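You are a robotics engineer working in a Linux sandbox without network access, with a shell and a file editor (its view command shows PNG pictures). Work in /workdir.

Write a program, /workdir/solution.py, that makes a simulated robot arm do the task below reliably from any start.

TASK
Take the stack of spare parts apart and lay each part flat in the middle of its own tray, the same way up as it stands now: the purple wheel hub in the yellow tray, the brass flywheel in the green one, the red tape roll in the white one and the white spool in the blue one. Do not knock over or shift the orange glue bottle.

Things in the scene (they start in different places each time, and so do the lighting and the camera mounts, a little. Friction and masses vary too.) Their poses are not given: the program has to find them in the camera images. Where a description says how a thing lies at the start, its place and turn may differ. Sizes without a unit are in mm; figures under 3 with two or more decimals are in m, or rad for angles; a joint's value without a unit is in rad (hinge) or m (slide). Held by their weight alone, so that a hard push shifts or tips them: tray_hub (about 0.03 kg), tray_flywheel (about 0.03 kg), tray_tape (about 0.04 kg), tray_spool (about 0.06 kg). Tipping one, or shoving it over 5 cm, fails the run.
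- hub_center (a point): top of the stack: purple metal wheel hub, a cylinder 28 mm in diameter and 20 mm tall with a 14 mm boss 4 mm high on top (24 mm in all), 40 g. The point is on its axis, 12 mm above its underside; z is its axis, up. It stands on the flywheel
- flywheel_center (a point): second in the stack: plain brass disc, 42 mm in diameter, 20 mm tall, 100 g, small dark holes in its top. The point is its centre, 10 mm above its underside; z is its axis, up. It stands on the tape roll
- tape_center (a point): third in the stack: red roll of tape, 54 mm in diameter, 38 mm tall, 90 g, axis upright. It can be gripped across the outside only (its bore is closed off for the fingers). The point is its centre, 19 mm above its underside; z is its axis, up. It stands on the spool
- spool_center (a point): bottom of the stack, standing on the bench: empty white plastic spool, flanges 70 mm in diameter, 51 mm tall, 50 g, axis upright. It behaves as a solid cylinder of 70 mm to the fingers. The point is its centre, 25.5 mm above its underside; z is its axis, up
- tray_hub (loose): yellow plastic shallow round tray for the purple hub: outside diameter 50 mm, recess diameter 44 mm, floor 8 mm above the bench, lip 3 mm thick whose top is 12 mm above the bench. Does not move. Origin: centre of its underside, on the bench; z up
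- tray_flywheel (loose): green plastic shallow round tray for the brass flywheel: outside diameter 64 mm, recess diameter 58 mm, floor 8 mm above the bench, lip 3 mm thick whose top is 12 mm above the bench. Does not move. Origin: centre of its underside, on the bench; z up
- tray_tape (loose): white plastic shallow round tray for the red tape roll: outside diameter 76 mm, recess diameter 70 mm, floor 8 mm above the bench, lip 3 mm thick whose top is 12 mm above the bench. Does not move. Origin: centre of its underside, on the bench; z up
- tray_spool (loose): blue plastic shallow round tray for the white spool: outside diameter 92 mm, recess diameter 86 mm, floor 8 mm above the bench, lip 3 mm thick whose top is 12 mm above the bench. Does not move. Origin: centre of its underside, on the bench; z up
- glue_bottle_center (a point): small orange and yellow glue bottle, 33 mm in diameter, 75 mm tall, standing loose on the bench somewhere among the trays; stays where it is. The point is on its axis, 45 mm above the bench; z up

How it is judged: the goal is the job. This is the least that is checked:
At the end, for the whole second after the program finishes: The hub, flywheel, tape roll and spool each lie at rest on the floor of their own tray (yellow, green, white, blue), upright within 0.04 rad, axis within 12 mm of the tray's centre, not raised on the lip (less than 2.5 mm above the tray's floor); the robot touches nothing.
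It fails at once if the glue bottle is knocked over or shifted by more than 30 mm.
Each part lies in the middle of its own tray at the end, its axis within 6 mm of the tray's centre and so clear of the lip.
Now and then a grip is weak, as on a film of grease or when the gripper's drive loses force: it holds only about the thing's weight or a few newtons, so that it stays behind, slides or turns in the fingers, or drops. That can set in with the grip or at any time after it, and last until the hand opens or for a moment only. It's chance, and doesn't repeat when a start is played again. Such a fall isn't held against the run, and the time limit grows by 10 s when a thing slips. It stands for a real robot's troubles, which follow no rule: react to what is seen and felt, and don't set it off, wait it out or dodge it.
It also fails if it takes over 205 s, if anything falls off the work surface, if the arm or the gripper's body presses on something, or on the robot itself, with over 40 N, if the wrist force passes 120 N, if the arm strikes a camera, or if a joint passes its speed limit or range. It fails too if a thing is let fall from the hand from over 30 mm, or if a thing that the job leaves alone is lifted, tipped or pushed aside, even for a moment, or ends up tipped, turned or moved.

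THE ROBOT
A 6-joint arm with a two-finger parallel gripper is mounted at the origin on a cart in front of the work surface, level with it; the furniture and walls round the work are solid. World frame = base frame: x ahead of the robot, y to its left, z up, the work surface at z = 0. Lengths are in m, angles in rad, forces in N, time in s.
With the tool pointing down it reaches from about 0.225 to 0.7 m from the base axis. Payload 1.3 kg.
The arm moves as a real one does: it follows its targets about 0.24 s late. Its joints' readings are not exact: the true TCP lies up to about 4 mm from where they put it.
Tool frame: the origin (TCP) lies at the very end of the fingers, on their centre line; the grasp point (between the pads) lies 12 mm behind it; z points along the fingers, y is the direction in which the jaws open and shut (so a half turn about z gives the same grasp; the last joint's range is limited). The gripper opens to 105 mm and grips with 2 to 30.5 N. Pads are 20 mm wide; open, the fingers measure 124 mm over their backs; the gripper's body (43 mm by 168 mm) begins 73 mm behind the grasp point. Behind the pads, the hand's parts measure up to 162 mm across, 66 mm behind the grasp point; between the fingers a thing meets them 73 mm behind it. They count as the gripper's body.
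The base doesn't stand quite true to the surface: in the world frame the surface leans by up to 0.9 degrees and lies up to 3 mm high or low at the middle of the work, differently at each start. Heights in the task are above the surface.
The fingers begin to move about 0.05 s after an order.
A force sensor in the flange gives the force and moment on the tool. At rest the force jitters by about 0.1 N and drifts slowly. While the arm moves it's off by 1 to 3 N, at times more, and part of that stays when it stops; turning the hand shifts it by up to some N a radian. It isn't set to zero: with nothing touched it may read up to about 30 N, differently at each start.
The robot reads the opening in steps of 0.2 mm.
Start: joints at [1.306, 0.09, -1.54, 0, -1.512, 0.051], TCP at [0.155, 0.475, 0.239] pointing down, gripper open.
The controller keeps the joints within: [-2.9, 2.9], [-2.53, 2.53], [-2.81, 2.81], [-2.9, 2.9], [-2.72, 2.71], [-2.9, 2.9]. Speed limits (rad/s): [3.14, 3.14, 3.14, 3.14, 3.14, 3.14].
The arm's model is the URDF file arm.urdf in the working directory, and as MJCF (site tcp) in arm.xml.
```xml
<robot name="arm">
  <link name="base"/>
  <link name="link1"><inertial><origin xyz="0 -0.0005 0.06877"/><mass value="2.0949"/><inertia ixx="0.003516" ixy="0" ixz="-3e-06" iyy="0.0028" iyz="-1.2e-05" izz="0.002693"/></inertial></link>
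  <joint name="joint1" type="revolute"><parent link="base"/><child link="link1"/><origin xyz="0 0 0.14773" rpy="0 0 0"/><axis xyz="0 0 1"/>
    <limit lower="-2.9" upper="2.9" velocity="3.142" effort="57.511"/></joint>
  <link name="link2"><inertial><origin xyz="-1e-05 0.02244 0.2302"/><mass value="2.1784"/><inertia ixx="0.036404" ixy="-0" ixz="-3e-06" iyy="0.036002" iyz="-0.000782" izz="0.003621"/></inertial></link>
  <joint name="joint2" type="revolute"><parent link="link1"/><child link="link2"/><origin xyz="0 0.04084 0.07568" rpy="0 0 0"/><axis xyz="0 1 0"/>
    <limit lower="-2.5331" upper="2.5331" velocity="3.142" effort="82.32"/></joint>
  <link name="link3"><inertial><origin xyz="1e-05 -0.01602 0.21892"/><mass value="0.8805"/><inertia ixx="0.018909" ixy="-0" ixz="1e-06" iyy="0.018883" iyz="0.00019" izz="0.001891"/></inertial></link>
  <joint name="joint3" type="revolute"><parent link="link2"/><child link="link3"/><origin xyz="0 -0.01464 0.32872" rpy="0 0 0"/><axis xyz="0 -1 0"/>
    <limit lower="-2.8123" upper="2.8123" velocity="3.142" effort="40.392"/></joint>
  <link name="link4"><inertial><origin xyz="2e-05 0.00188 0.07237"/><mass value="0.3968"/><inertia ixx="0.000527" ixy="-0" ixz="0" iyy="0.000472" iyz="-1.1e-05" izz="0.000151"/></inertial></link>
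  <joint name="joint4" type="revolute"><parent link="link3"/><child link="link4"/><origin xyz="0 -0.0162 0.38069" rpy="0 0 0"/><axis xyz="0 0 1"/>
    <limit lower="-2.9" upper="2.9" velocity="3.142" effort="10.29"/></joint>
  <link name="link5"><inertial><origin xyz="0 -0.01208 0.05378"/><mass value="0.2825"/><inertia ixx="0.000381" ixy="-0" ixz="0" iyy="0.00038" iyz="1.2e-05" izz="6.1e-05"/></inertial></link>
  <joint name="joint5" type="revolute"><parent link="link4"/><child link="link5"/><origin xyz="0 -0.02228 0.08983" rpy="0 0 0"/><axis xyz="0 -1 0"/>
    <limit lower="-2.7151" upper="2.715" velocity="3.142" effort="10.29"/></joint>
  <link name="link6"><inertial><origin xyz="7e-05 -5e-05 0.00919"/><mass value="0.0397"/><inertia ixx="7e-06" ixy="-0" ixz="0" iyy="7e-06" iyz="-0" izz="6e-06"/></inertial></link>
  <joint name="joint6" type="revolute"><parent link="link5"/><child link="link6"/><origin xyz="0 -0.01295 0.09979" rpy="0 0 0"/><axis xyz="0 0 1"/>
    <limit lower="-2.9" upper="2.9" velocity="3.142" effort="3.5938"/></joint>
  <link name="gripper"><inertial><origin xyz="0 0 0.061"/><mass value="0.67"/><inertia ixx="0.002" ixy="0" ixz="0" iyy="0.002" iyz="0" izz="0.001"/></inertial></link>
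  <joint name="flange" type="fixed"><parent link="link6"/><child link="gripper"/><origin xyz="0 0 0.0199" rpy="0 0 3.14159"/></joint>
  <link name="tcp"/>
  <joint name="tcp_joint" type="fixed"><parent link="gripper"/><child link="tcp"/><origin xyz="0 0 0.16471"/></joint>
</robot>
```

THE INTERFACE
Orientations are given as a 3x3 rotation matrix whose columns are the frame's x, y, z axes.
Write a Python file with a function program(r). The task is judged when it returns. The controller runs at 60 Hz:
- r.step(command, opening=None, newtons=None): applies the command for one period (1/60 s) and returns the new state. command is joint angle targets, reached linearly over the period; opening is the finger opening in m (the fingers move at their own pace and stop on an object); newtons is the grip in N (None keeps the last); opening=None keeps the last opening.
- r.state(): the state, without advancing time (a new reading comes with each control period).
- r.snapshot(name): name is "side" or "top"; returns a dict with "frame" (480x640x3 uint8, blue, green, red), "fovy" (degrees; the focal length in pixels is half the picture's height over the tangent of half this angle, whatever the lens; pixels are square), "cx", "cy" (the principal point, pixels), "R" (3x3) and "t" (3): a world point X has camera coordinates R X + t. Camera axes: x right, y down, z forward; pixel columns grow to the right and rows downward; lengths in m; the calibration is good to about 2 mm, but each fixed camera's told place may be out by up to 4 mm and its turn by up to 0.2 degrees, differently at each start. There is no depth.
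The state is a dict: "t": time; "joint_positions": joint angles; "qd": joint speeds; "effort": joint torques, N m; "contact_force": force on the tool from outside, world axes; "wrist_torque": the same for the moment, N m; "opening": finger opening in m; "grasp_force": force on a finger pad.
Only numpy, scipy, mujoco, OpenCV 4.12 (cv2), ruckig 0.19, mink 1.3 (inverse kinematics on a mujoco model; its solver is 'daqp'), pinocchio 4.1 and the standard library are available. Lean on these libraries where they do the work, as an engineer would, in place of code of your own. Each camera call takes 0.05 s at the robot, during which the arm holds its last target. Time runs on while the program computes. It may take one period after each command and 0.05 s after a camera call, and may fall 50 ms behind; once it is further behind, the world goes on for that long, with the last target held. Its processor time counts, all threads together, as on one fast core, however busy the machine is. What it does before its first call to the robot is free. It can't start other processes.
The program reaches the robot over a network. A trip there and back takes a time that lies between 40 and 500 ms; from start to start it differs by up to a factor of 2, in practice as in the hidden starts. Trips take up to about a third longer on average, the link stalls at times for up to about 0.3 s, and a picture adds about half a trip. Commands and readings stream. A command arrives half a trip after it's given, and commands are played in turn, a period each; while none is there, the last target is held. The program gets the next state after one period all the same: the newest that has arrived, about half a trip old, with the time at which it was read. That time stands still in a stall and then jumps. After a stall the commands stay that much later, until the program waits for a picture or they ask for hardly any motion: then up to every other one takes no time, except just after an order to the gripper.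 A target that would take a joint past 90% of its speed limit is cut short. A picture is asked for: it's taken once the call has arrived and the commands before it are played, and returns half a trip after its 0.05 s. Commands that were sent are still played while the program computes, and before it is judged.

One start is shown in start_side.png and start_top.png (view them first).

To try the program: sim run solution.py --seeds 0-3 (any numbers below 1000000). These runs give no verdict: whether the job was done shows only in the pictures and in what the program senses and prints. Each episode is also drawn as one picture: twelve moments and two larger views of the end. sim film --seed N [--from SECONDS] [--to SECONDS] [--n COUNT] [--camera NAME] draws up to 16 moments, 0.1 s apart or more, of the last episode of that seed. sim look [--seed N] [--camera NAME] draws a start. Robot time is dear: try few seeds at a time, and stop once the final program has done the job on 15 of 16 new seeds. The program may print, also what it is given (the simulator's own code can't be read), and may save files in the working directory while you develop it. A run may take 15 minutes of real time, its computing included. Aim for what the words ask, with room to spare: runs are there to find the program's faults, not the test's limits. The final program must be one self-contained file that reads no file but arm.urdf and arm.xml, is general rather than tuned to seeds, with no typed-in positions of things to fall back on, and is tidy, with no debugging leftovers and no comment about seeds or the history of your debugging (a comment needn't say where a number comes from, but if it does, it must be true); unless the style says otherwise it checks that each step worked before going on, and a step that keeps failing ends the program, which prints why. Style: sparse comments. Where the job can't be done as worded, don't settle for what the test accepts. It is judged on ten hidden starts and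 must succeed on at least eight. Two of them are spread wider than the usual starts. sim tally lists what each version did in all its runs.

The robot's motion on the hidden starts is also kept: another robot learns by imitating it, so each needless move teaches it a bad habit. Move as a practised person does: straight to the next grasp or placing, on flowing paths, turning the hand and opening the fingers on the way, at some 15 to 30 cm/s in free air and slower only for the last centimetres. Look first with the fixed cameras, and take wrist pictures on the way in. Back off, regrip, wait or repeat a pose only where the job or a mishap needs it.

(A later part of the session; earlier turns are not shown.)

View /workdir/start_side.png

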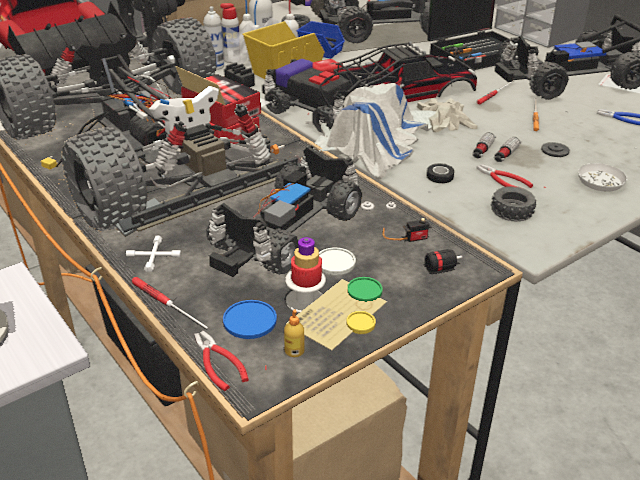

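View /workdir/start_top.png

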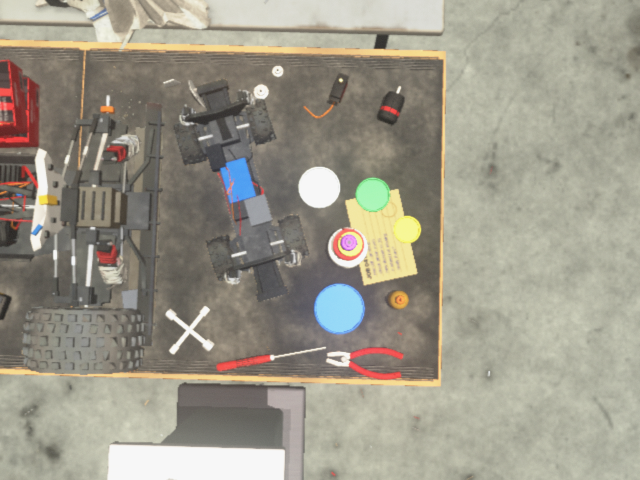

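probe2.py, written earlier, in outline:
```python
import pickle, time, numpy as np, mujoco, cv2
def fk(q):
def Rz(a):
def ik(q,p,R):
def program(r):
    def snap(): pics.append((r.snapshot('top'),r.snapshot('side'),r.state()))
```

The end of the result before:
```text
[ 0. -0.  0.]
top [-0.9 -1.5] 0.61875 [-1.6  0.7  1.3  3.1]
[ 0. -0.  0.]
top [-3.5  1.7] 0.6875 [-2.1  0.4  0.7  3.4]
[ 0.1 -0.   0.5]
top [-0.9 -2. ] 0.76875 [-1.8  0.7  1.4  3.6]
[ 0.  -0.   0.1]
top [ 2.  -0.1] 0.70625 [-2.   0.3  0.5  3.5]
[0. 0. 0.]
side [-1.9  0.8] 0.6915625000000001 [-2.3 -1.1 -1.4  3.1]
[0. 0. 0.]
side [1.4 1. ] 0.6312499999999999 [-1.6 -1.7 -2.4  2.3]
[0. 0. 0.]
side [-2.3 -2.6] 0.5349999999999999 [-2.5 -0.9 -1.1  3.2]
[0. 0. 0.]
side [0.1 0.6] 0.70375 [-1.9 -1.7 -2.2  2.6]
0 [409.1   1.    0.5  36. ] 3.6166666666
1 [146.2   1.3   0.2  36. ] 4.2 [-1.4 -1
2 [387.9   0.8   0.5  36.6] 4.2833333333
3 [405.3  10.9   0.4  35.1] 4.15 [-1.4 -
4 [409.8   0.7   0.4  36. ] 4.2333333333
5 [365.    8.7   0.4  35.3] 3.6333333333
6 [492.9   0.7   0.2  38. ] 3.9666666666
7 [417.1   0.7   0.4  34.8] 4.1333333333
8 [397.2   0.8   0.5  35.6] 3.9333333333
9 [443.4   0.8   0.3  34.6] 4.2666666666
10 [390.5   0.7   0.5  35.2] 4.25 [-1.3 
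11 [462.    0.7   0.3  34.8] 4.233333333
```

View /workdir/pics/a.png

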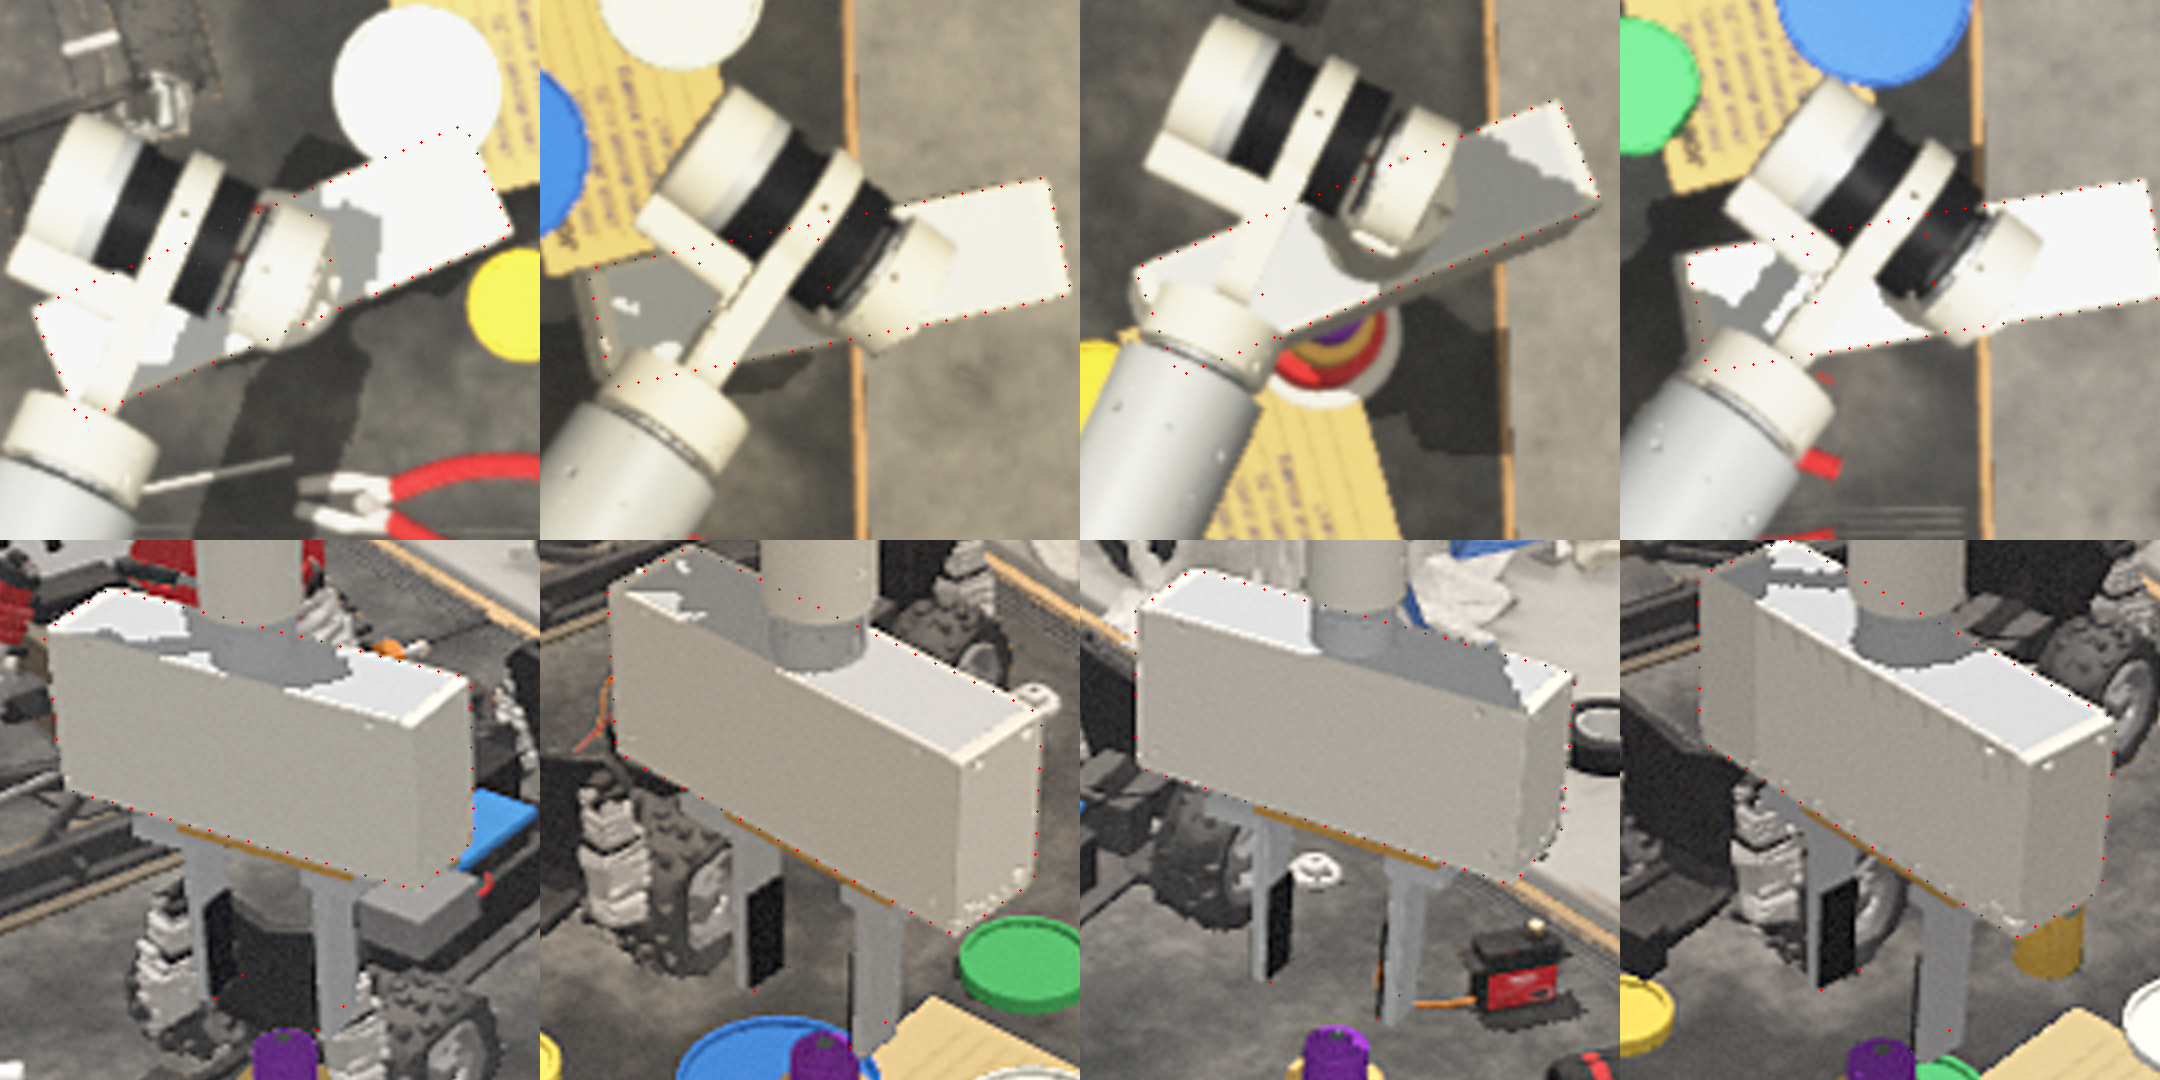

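```bash
cd /workdir; cat solution.py harness.py > dev.py; time sim run dev.py --seeds 0-3
```

```text
seed 0: ran (36.61 s, 0.72 s of it while the program computed)
  peaks (forces smoothed over 0.04 s; joint_speed as a share of its limit): {'wrist_N': 14.65, 'joint_speed': 0.34}
  printed:
      calib [63, 69] [-0.1 -0. ] [-0.   0.1] hub moved [-1.4 -3.5  3. ] plane [ 2.4 -5.  -2.7]
      release hub push 0.2 err [-0.  -0.3  0.9] 27.5 15.0
      t=10.6 flywheel shift [0. 0. 0.] [0.]
      t=10.6 yellow tray shift [0.7 0.6 0. ] [58.]
      t=10.6 hub shift [-1.4 -0.5 -0. ] [99.]
      release flywheel push -0.0 err [ 0.1 -0.1  1. ] 40.4 15.0
      t=16.5 tape roll shift [-0.2  0.3  0. ] [99.]
      t=16.5 green tray shift [0.8 0.9 0. ] [57.]
      t=16.5 flywheel shift [-2.  -0.9 -0. ] [100.]
      release tape roll push 1.6 err [ 0.3 -0.2  1.4] 53.8 15.0
      t=22.7 spool shift [0.1 0.6 0. ] [100.]
      t=22.7 white tray shift [3.7 4.1 0. ] [51.]
      t=22.7 tape roll shift [-0.1  0.5  0. ] [100.]
      release spool push 6.6 err [ 0.2 -0.1  9.1] 69.7 15.0
    spool: checking how it came to rest
    Done. Off centre: hub 1.3 mm, flywheel 0.9 mm, tape roll 0.6 mm, spool 2.8 mm
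      finished at 34.2333
      top-view error [-0.6  1.3] [-0.3  0.6] [-0.2  0.5] [2.9 0.1]
       data/run_57992808.pkl
seed 1: ran (41.74 s, 0.42 s of it while the program computed)
  peaks (forces smoothed over 0.04 s; joint_speed as a share of its limit): {'wrist_N': 6.14, 'joint_speed': 0.29}
  printed:
      calib [64, 76] [-0.  -0.1] [-0.1  0. ] hub moved [-0.5 -3.5  2.3] plane [  1.4 -19.5   1.4]
      release hub push 0.4 err [ 0.2 -0.1  0.9] 27.5 15.0
      t=11.8 flywheel shift [-0.2 -0.1 -0. ] [100.]
      t=11.8 yellow tray shift [0.6 0.7 0. ] [60.]
      t=11.8 hub shift [-0.7 -1.7 -0. ] [100.]
      release flywheel push 2.2 err [ 0.4 -0.1  2.9] 40.2 15.0
      t=18.0 tape roll shift [-0.3 -0.2 -0. ] [100.]
      t=18.0 green tray shift [2.6 3.  0. ] [58.]
      t=18.0 flywheel shift [ 1.5 -0.1  0. ] [99.]
      release tape roll push 1.7 err [ 0.5 -0.3  4.6] 53.8 6.8
      t=24.1 spool shift [-0.3 -0.2 -0. ] [100.]
      t=24.1 white tray shift [3.5 2.6 0. ] [57.]
      t=24.1 tape roll shift [ 0.3 -0.3 -0. ] [96.]
      release spool push 2.1 err [ 0.3 -0.2  1.7] 69.7 15.0
      t=30.5 blue tray shift [3.3 4.5 0. ] [61.]
      t=30.5 spool shift [0.4 0.3 0. ] [100.]
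      release spool push 1.7 err [ 0.5 -0.2  1.5] 69.7 15.0
      t=33.8 blue tray shift [-0.2 -0.4 -0. ] [57.]
      t=33.8 spool shift [0.4 0.1 0. ] [100.]
      t=36.2 blue tray shift [-0.2 -0.4 -0. ] [28. 60.]
    Done. Off centre: hub 3.0 mm, flywheel 1.2 mm, tape roll 0.5 mm, spool 0.3 mm
      finished at 36.2167
      top-view error [-0.7  1. ] [1.7 0.4] [-0.4  1.2] [4.3 5.2]
       data/run_226867493.pkl
seed 2: ran (37.26 s, 0.72 s of it while the program computed)
  peaks (forces smoothed over 0.04 s; joint_speed as a share of its limit): {'wrist_N': 7.17, 'joint_speed': 0.37}
  printed:
      calib [78, 53] [-0.1 -0. ] [-0.1 -0. ] hub moved [-3.  -5.6 -0.3] plane [-0.1  0.5  5.1]
      release hub push 2.1 err [ 0.4 -0.2  1.8] 27.5 15.0
      t=11.3 flywheel shift [-0.8 -0.3 -0. ] [97.]
      t=11.3 yellow tray shift [1.2 3.3 0. ] [72.]
      t=11.3 hub shift [0.  0.6 0. ] [100.]
      release flywheel push 2.2 err [ 0.3 -0.2  1.1] 40.2 15.0
      t=17.0 tape roll shift [-0.5 -0.1 -0. ] [100.]
      t=17.0 green tray shift [0.8 1.8 0. ] [61.]
      t=17.0 flywheel shift [-0.4 -0.3 -0. ] [97.]
      release tape roll push 1.1 err [ 0.1 -0.2  0.9] 53.8 15.0
      t=23.2 spool shift [-0.9  0.4 -0. ] [87.]
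      t=23.2 white tray shift [0.5 0.5 0. ] [50.]
      t=23.2 tape roll shift [-0.7 -0.2 -0. ] [100.]
      release spool push 1.9 err [ 0.4 -0.   1.7] 69.7 15.0
      t=30.0 blue tray shift [1. 2. 0.] [60.]
      t=30.0 spool shift [-0.6  0.2 -0. ] [100.]
      t=32.3 yellow tray shift [-1.1 -2.7  0.2] [100.  61.]
      t=32.3 blue tray shift [0.1 0.6 0.2] [44. 65.]
    Done. Off centre: hub 0.1 mm, flywheel 0.2 mm, tape roll 0.8 mm, spool 0.7 mm
      finished at 32.325
      top-view error [0.3 0.5] [-0.   0.5] [-0.1  0.4] [-0.3  0.7]
       data/run_672421030.pkl
seed 3: ran (37.92 s, 0.46 s of it while the program computed)
  peaks (forces smoothed over 0.04 s; joint_speed as a share of its limit): {'wrist_N': 5.43, 'joint_speed': 0.34}
  printed:
      calib [70, 76] [ 0.3 -0.1] [-0.1 -0.1] hub moved [ 0.1  1.3 -1. ] plane [-2.5 10.3  5.7]
      release hub push 0.7 err [0.3 0.3 0.9] 27.5 10.8
      t=10.6 flywheel shift [-0.  0.  0.] [100.]
      t=10.6 yellow tray shift [1.7 0.4 0. ] [56.]
      t=10.6 hub shift [-1.4 -3.8 -0. ] [92.]
      release hub push 1.6 err [ 0.5 -0.2  1.3] 27.5 14.5
      t=13.6 flywheel shift [0. 0. 0.] [100.]
      t=13.6 yellow tray shift [1.7 0.4 0. ] [56.]
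      t=13.6 hub shift [ 1.  -2.2 -0. ] [82.]
      release flywheel push 2.0 err [ 0.4 -0.2  1.8] 40.2 15.0
      t=19.3 tape roll shift [ 0.1 -0.5 -0. ] [94.]
      t=19.3 green tray shift [-5.4 -0.1 -0. ] [24.]
      t=19.3 flywheel shift [-0.4 -1.3 -0. ] [72.]
      release tape roll push 2.1 err [ 0.3 -0.2  2.8] 53.8 15.0
      t=24.9 spool shift [0.5 0.1 0. ] [100.]
      t=24.9 white tray shift [4.6 3.  0. ] [60.]
      t=24.9 tape roll shift [0.3 0.5 0. ] [94.]
      release spool push 2.0 err [ 0.3 -0.2  2.3] 69.7 15.0
      t=30.8 blue tray shift [2.  0.7 0. ] [58.]
      t=30.8 spool shift [0.3 0.  0. ] [100.]
      t=32.8 blue tray shift [0.5 0.3 0.1] [36. 56.]
      t=32.8 hub shift [ 2.5  3.2 -0.2] [58. 81.]
    Done. Off centre: hub 3.4 mm, flywheel 0.8 mm, tape roll 0.6 mm, spool 0.3 mm
      finished at 32.8167
      top-view error [4.1 1.7] [0.2 0.7] [1.  1.1] [ 0.2 -1. ]
       data/run_645082869.pkl
seed 0 drawn, picture: /workdir/pics/film_22_0.png
seed 1 drawn, picture: /workdir/pics/film_22_1.png
seed 2 drawn, picture: /workdir/pics/film_22_2.png
seed 3 drawn, picture: /workdir/pics/film_22_3.png
4 run

real	1m33.998s
user	0m0.028s
sys	0m0.004s
```

```bash
cd /workdir; cat > lg.py <<'E'
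import pickle,sys,numpy as np
from probe2 import fk
np.set_printoptions(precision=1,suppress=True,linewidth=200)
log,pics=pickle.load(open(f'data/run_{sys.argv[1]}.pkl','rb')); a,b,n=map(float,sys.argv[2:5]); f0=None
for i,(q,o,s) in enumerate(log):
    if a<s['t']<b and i%int(n)==0:
        f0=s['contact_force'] if f0 is None else f0
        print(round(s['t'],2),fk(q)[0]*1e3,fk(s['joint_positions'])[0]*1e3,s['contact_force']-f0,o and round(o,3),round(s['opening']*1e3,1),round(s['grasp_force'],1))
E
python lg.py 57992808 25 31 6; echo; python lg.py 226867493 20 24.5 6; python lg.py 645082869 7 11 6
```

View /workdir/pics/film_22_2.png

```text
25.01 [ 422.4 -216.6   18.5] [ 422.3 -216.6   21.1] [0. 0. 0.] 0.0 92.0 0.0
25.15 [ 422.4 -216.6   18.5] [ 422.4 -216.6   18.9] [ 0.4  0.3 -0.3] 0.0 92.0 0.0
25.24 [ 422.4 -216.6   18.5] [ 422.5 -216.6   18.8] [0.3 0.3 0.2] 0.0 82.8 0.0
25.35 [ 422.4 -216.6   18.7] [ 422.6 -216.7   18.8] [0.  0.3 0.2] 0.0 69.7 15.0
25.4 [ 422.4 -216.6   23.8] [ 422.6 -216.7   18.8] [0.3 0.1 0.2] 0.0 69.7 15.0
25.48 [ 422.2 -216.5   38.9] [ 422.6 -216.7   18.8] [0.2 0.5 0.4] 0.0 69.7 15.0
25.61 [ 421.9 -216.4   61.3] [ 422.6 -216.7   18.8] [0.5 0.5 0.3] 0.0 69.7 15.0
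25.74 [ 421.7 -216.2   90.4] [ 422.6 -216.7   18.8] [0.7 0.6 0.4] 0.0 69.7 11.2
25.78 [ 426.3 -216.7  115.8] [ 422.6 -216.7   18.8] [0.6 0.7 0.3] 0.0 69.9 4.6
25.78 [ 438.7 -218.   127.8] [ 422.6 -216.7   18.8] [0.6 0.7 0.3] 0.0 69.9 4.6
26.02 [ 455.7 -219.8  134.7] [ 419.3 -215.1   20.9] [ 0.5  0.1 -1.2] 0.0 69.9 3.8
26.12 [ 479.2 -222.   137.1] [ 417.9 -214.5   32.2] [ 0.4 -0.2 -1.7] 0.0 69.7 15.0
26.23 [ 510.2 -224.9  134.1] [ 419.  -215.    51.9] [-0.1  0.3 -1.5] 0.0 69.7 15.0
26.32 [ 539.9 -227.9  132.2] [ 419.9 -215.3   71.8] [-0.1  0.  -1.8] 0.0 69.7 15.0
26.43 [ 567.6 -230.7  132.2] [ 425.8 -216.3   96.7] [ 0.2 -0.5 -1.2] 0.0 69.7 15.0
26.52 [ 594.2 -233.5  131.4] [ 433.6 -217.3  112. ] [-0.3  1.3 -1. ] 0.0 69.7 15.0
26.62 [ 612.1 -235.6  124.1] [ 447.7 -219.   125.6] [-1.1  0.9 -0.4] 0.0 69.7 15.0
26.7 [ 622.1 -236.8  110.8] [ 463.6 -220.7  131.7] [-0.8  1.1 -0.9] 0.0 69.7 15.0
26.85 [ 628.  -237.5   92.2] [ 501.2 -224.6  135.1] [-2.   0.6 -1.1] 0.0 69.7 15.0
26.92 [ 628.8 -237.6   67.2] [ 519.5 -226.5  135.2] [-0.2  0.9 -1.4] 0.0 69.7 15.0
26.92 [ 625.9 -237.3   48.8] [ 519.5 -226.5  135.2] [-0.2  0.9 -1.4] 0.0 69.7 15.0
27.14 [ 625.5 -237.3   39.7] [ 579.5 -232.7  133. ] [ 0.8 -0.1 -0.7] 0.0 69.7 15.0
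27.21 [ 625.6 -237.4   33.4] [ 593.2 -234.1  129.1] [-0.3  0.1 -0.3] 0.0 69.7 15.0
27.27 [ 625.6 -237.4   28.9] [ 602.8 -235.1  123.9] [ 1.   0.2 -0.5] 0.0 69.7 15.0
27.41 [ 625.7 -237.4   25.9] [ 617.5 -236.3  106.1] [0.2 0.  0.1] 0.0 69.7 15.0
27.54 [ 625.7 -237.4   25.9] [ 624.8 -237.3   82.8] [ 1.3  0.3 -0.6] 0.0 69.7 15.0
27.63 [ 625.7 -237.4   25.5] [ 626.4 -237.7   67.5] [0.2 0.7 0. ] 0.0 69.7 15.0
27.74 [ 625.7 -237.4   24.4] [ 626.  -237.6   51.9] [ 0.1  0.2 -0.7] 0.0 69.7 15.0
27.83 [ 625.7 -237.4   24.2] [ 625.8 -237.5   42.5] [-0.1  1.  -0.8] 0.0 69.7 15.0
27.95 [ 625.7 -237.4   24. ] [ 625.8 -237.5   34.4] [ 0.3 -0.3 -0.3] 0.0 69.7 15.0
27.98 [ 625.7 -237.4   24.3] [ 625.9 -237.5   33.4] [0.  1.2 6.1] 0.0 69.7 15.0
28.07 [ 625.6 -237.4   41.8] [ 627.  -237.8   33.4] [-1.8  1.2  9.9] 0.086 69.7 15.0
28.24 [ 625.7 -237.4   33.4] [ 628.4 -238.2   33.4] [-2.9  1.7 13.2] 0.086 69.7 15.0
28.32 [ 625.7 -237.4   33.4] [ 628.8 -238.4   33.3] [-2.7  1.6 12.4] 0.086 69.7 15.0
28.42 [ 625.7 -237.4   33.4] [ 628.8 -238.3   31.6] [-0.7  0.5 -0.3] 0.086 72.4 0.0
28.42 [ 625.7 -237.4   33.4] [ 628.8 -238.3   31.6] [-0.7  0.5 -0.3] 0.086 72.4 0.0
28.42 [ 625.7 -237.4   33.4] [ 628.8 -238.3   31.6] [-0.7  0.5 -0.3] 0.086 72.4 0.0
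28.73 [ 625.7 -237.4   34.3] [ 624.2 -236.8   29.5] [ 0.6  0.5 -0.4] 0.086 86.1 0.0
28.85 [ 625.6 -237.4   42.7] [ 624.1 -236.8   29.6] [ 1.   0.5 -0.3] 0.086 86.1 0.0
28.95 [ 625.5 -237.4   60.5] [ 624.  -236.7   29.7] [ 0.8  0.6 -0.6] 0.086 86.1 0.0
29.04 [ 625.2 -237.3   85.2] [ 624.3 -236.8   30.5] [ 0.5  0.5 -0.7] 0.086 86.1 0.0
29.15 [ 624.8 -237.1  116.3] [ 624.9 -237.    31.9] [ 0.8 -0.1 -0.7] 0.086 86.1 0.0
29.24 [ 624.6 -237.1  146.4] [ 625.1 -237.1   33.3] [ 0.3  0.  -1.1] 0.086 86.1 0.0
29.34 [ 623.4 -236.6  172.6] [ 624.9 -237.    38.2] [ 0.3  0.9 -0.8] 0.086 86.1 0.0
29.43 [ 615.6 -233.6  188.6] [ 624.9 -237.    47.2] [ 0.2  0.4 -0.7] 0.086 86.1 0.0
29.51 [ 602.4 -228.6  197.6] [ 625.1 -237.1   61.3] [-0.3  1.4 -1.7] 0.086 86.1 0.0
29.63 [ 583.7 -221.5  202.4] [ 625.5 -237.2   90.5] [-0.3  0.6 -2.4] 0.086 86.1 0.0
29.69 [ 557.5 -211.6  201.9] [ 625.8 -237.3  106.4] [ 0.1  0.2 -2. ] 0.086 86.1 0.0
29.85 [ 527.4 -200.3  198.5] [ 625.1 -237.1  149.3] [ 1.3  1.1 -1.3] 0.086 86.1 0.0
29.94 [ 501.1 -190.3  198.1] [ 621.  -235.7  168.9] [ 0.8  1.  -1.5] 0.086 86.1 0.0
30.01 [ 475.1 -180.4  198.1] [ 616.6 -234.2  181.6] [ 1.3  0.3 -0.8] 0.086 86.1 0.0
30.15 [ 449.1 -170.6  198.1] [ 597.8 -227.2  197.9] [ 0.1 -0.2  0.2] 0.086 86.1 0.0
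30.15 [ 423.1 -160.7  198.1] [ 597.8 -227.2  197.9] [ 0.1 -0.2  0.2] 0.086 86.1 0.0
30.32 [ 397.1 -150.8  198. ] [ 558.8 -212.4  203.5] [ 0.9 -0.  -0.4] 0.086 86.1 0.0
30.45 [ 371.1 -141.   198. ] [ 526.4 -200.   204. ] [ 0.5  0.1 -0.8] 0.086 86.1 0.0
30.5 [ 345.  -131.1  197.9] [ 513.8 -195.2  204. ] [ 0.5  0.5 -0.6] 0.086 86.1 0.0
30.6 [ 319.  -121.2  197.8] [ 491.5 -186.8  204. ] [ 1.2 -0.4 -0.2] 0.086 86.1 0.0
30.75 [ 293.2 -111.5  197.8] [ 456.4 -173.4  203.7] [-0.3  0.8 -0.3] 0.086 86.1 0.0
30.84 [ 272.5 -103.6  198.3] [ 433.5 -164.7  203.8] [ 1.   0.4 -0.7] 0.086 86.1 0.0
30.95 [260.4 -98.9 199. ] [ 406.4 -154.3  204. ] [ 0.4 -0.1  1. ] 0.086 86.1 0.0

20.09 [ 450.  -380.    63.1] [ 460.  -376.7  113.1] [0. 0. 0.] 0.076 75.9 0.0
20.17 [ 450.  -380.    61.4] [ 454.7 -379.   105.7] [-0.1 -0.1  0.1] 0.076 75.9 0.0
20.31 [ 450.  -380.    63.4] [ 451.7 -380.7   94.8] [ 0.2 -0.3  0.2] 0.076 75.9 0.0
20.39 [ 450.  -380.    63.9] [ 451.2 -380.5   86.1] [ 0.5 -0.7  0.8] 0.076 75.9 0.0
20.49 [ 450.  -380.    63.9] [ 450.6 -380.    76.3] [ 0.3 -0.3 -0. ] 0.0 75.9 0.0
20.56 [ 450.  -380.    63.9] [ 450.4 -379.8   71.4] [-0.  -0.8 -0. ] 0.0 75.9 0.0
20.69 [ 450.  -380.    63.9] [ 450.1 -379.8   65.5] [ 0.  -0.7  0.4] 0.0 75.9 0.0
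20.76 [ 450.  -380.    63.9] [ 450.1 -379.9   64.6] [-0.1 -0.5  0.6] 0.0 75.9 0.0
20.89 [ 450.  -380.    63.9] [ 450.2 -380.1   64.3] [-0.1 -0.4  0.3] 0.0 62.0 0.0
20.98 [ 450.  -380.    64.4] [ 450.3 -380.2   64.3] [ 0.  -0.2  0.8] 0.0 53.8 15.0
21.08 [ 450. -380.   71.] [ 450.3 -380.2   64.3] [ 0.  -0.1  0.6] 0.0 53.8 15.0
21.21 [ 450.5 -379.8   87.5] [ 450.3 -380.2   64.3] [ 0.2 -0.3  1.1] 0.0 53.8 15.0
21.28 [ 456.1 -378.7  109.4] [ 450.3 -380.2   64.3] [ 0.5 -0.5  1.1] 0.0 53.8 15.0
21.41 [ 469.1 -376.7  123.7] [ 450.3 -380.2   64.3] [ 0.5 -0.3  0.7] 0.0 53.8 15.0
21.51 [ 487.5 -373.7  129.9] [ 449.  -379.2   64.4] [ 0.8 -1.1  0.9] 0.0 53.8 15.0
21.56 [ 513.5 -369.4  131.2] [ 447.3 -377.9   65. ] [ 0.1 -0.6 -2.2] 0.0 53.8 15.0
21.62 [ 544.7 -364.1  127.6] [ 446.4 -377.2   69.4] [-0.7 -0.4 -2.8] 0.0 53.8 15.0
21.79 [ 566.  -361.2  121.1] [ 455.6 -379.4   99.5] [ 0.  -0.2 -1.6] 0.0 53.8 15.0
21.88 [ 577.1 -360.1  108.7] [ 466.1 -378.7  115. ] [-1.1 -0.9 -0.8] 0.0 53.8 15.0
22.01 [ 583.8 -359.3   91.5] [ 488.1 -376.   127. ] [-0.6 -0.2 -1.4] 0.0 53.8 15.0
22.06 [ 586.  -359.    67.5] [ 499.2 -374.4  129. ] [ 0.  -0.9 -1. ] 0.0 53.8 15.0
22.19 [ 583.3 -359.4   45.5] [ 530.4 -369.7  129.3] [ 0.1 -0.  -1. ] 0.0 53.8 15.0
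22.28 [ 582.2 -359.7   34.8] [ 549.2 -366.8  124.9] [ 0.5 -0.4 -0. ] 0.0 53.8 15.0
22.38 [ 582.3 -359.8   27.9] [ 563.9 -364.1  115.2] [-0.2 -0.6 -0.3] 0.0 53.8 15.0
22.46 [ 582.4 -359.8   23. ] [ 572.  -362.9  104.7] [ 1.2 -0.8 -0.3] 0.0 53.8 15.0
22.59 [ 582.4 -359.8   19.5] [ 580.3 -361.9   80.5] [ 1.   0.3 -0. ] 0.0 53.8 15.0
22.71 [ 582.5 -359.8   18.5] [ 582.8 -361.6   60.8] [ 0.1 -0.9 -0.9] 0.0 53.8 15.0
22.75 [ 582.5 -359.8   18.7] [ 582.7 -361.3   54.2] [ 0.7 -0.7 -1. ] 0.0 53.8 15.0
22.85 [ 582.5 -359.8   17.6] [ 582.4 -360.6   41.4] [ 0.6 -0.2 -1.2] 0.0 53.8 15.0
23.01 [ 582.5 -359.8   17.1] [ 582.5 -360.2   28.7] [ 0.4 -0.2 -0.4] 0.0 53.8 15.0
23.1 [ 582.5 -359.8   16.9] [ 582.5 -360.    24.2] [-0.1 -0.2 -1.1] 0.0 53.8 10.0
23.2 [ 582.5 -359.8   17.2] [ 582.8 -360.1   22. ] [0.2 0.2 1. ] 0.0 53.8 6.9
23.3 [ 582.4 -359.8   25.7] [ 583.2 -360.1   20.9] [0.1 0.3 1.2] 0.07 53.8 6.8
23.39 [ 582.5 -359.8   21.9] [ 583.2 -360.1   19.6] [ 0.3 -0.7  0.9] 0.07 53.8 6.8
23.44 [ 582.5 -359.8   21.9] [ 583.1 -360.1   19. ] [ 0.5 -0.9  0.6] 0.07 53.8 6.8
23.52 [ 582.5 -359.8   21.9] [ 583.  -360.1   18.4] [ 0.8 -0.7  0.9] 0.07 53.8 6.8
24.15 [ 582.5 -359.8   22.4] [ 581.4 -359.1   19.5] [ 0.3 -0.5 -0.1] 0.07 69.9 0.0
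24.23 [ 582.4 -359.8   29. ] [ 581.5 -359.2   20.1] [ 0.1 -0.3 -0. ] 0.07 69.9 0.0
24.38 [ 582.3 -359.8   45.5] [ 582.  -359.5   21. ] [ 0.3 -0.2 -0.2] 0.07 69.9 0.0
24.48 [ 582.  -359.6   68.9] [ 582.2 -359.6   21.5] [ 0.1 -0.5 -0.5] 0.07 69.9 0.0
7.03 [ 416.5 -365.6  114.5] [ 416.1 -366.   114.7] [0. 0. 0.] 0.0 50.1 0.0
7.12 [ 416.5 -365.6  114.5] [ 416.4 -365.9  114.7] [ 0.1  0.1 -0.1] 0.0 46.4 0.0
7.22 [ 416.5 -365.6  114.5] [ 416.6 -365.8  114.7] [0.1 1.4 0.4] 0.0 27.5 13.6
7.3 [ 416.5 -365.6  117. ] [ 416.6 -365.8  114.7] [0.3 0.  0.2] 0.0 27.5 15.0
7.42 [ 416.5 -365.1  128.2] [ 416.6 -365.8  114.7] [0.1 0.1 0.1] 0.0 27.5 15.0
7.52 [ 416.6 -356.8  137. ] [ 416.6 -365.8  114.7] [ 0.3 -0.2  0.6] 0.0 27.5 15.0
7.59 [ 416.9 -337.2  140. ] [ 416.6 -365.8  114.7] [ 0.1 -0.5  0.6] 0.0 27.5 15.0
7.71 [ 417.1 -310.4  140.7] [ 415.7 -365.   114.7] [ 0.5 -0.2  0.7] 0.0 27.5 15.0
7.83 [ 417.4 -279.8  139.6] [ 414.  -362.1  118.1] [ 0.1 -0.8 -1.1] 0.0 27.5 15.0
7.91 [ 418.1 -252.4  139. ] [ 415.9 -358.1  126.5] [-0.  -0.8 -0.5] 0.0 27.5 15.0
7.99 [ 418.8 -226.1  139.1] [ 418.1 -348.9  134.5] [-0.3 -0.8 -0.2] 0.0 27.5 15.0
8.12 [ 419.4 -199.7  139.1] [ 418.9 -323.3  139.1] [ 0.9 -1.4  0. ] 0.0 27.5 15.0
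8.21 [ 420.2 -175.1  136.7] [ 419.1 -299.6  139.9] [-0.7 -0.7 -1.3] 0.0 27.5 15.0
8.29 [ 421.  -160.4  126.5] [ 419.6 -277.4  140.1] [-0.   0.3  0.4] 0.0 27.5 15.0
8.39 [ 421.4 -152.   111.4] [ 420.3 -250.8  140.2] [-0.3 -1.2  0.5] 0.0 27.5 15.0
8.52 [ 421.4 -147.6   90.6] [ 421.2 -217.9  140. ] [1.8 0.1 0.1] 0.0 27.5 15.0
8.61 [ 421.1 -148.3   63.3] [ 422.1 -195.9  138.1] [ 0.8  0.5 -0.4] 0.0 27.5 15.0
8.69 [ 421.2 -150.8   42.2] [ 422.6 -179.7  133.2] [0.6 1.2 0.2] 0.0 27.5 15.0
8.77 [ 421.6 -151.1   31.6] [ 423.  -168.6  125.8] [0.2 1.3 0. ] 0.0 27.5 15.0
8.92 [ 421.8 -151.2   24.4] [ 424.1 -155.3  104.3] [0.8 0.6 0.2] 0.0 27.5 10.9
9.01 [ 421.9 -151.2   19.4] [ 424.3 -152.4   85.1] [ 1.2  0.7 -0.5] 0.0 27.5 10.8
9.12 [ 421.9 -151.2   15.9] [ 423.6 -151.4   63. ] [ 1.3  0.6 -0.9] 0.0 27.5 10.8
9.22 [ 422.  -151.2   14.7] [ 423.4 -151.3   47.8] [ 0.2  1.3 -0.4] 0.0 27.5 10.8
9.32 [ 422.  -151.2   15. ] [ 423.5 -151.3   35.7] [ 0.   0.3 -0.3] 0.0 27.5 10.8
9.42 [ 422.  -151.2   13.9] [ 423.1 -151.2   27.8] [-0.1  1.1 -0.2] 0.0 27.5 10.8
9.49 [ 422.  -151.2   13.4] [ 422.7 -151.1   22.9] [ 0.6  0.7 -0.1] 0.0 27.5 10.8
9.6 [ 422.  -151.2   13.1] [ 422.4 -151.    18.6] [ 0.2  0.7 -0. ] 0.0 27.5 10.8
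9.7 [ 422.  -151.2   13.4] [ 422.4 -151.    16.6] [-0.   0.7 -0.1] 0.0 27.5 10.8
9.79 [ 422.  -151.2   13.5] [ 422.4 -151.    15.3] [ 0.5  1.1 -0.1] 0.0 27.5 10.8
9.89 [ 422.  -151.2   13.5] [ 422.3 -151.    14.3] [0.2 1.1 1.3] 0.0 27.5 10.8
10.03 [ 422.  -151.2   15.2] [ 422.5 -151.    14.1] [0.2 1.  1.5] 0.044 27.5 10.8
10.09 [ 422.  -151.2   14.3] [ 422.5 -151.    14. ] [0.2 1.3 1.7] 0.044 27.5 10.8
10.18 [ 422.  -151.2   14.3] [ 422.4 -151.    13.8] [0.5 1.1 0.5] 0.044 31.2 0.0
10.71 [ 421.7 -152.    14.4] [ 421.7 -151.    13.7] [0.4 0.8 0.5] 0.05 43.9 0.0
10.82 [ 420.2 -156.2   15. ] [ 421.6 -151.1   13.7] [0.4 0.7 0.3] 0.05 43.9 0.0
10.93 [ 420.3 -155.9   14.8] [ 421.6 -151.1   13.7] [0.3 1.  0.2] 0.05 44.9 0.0
```

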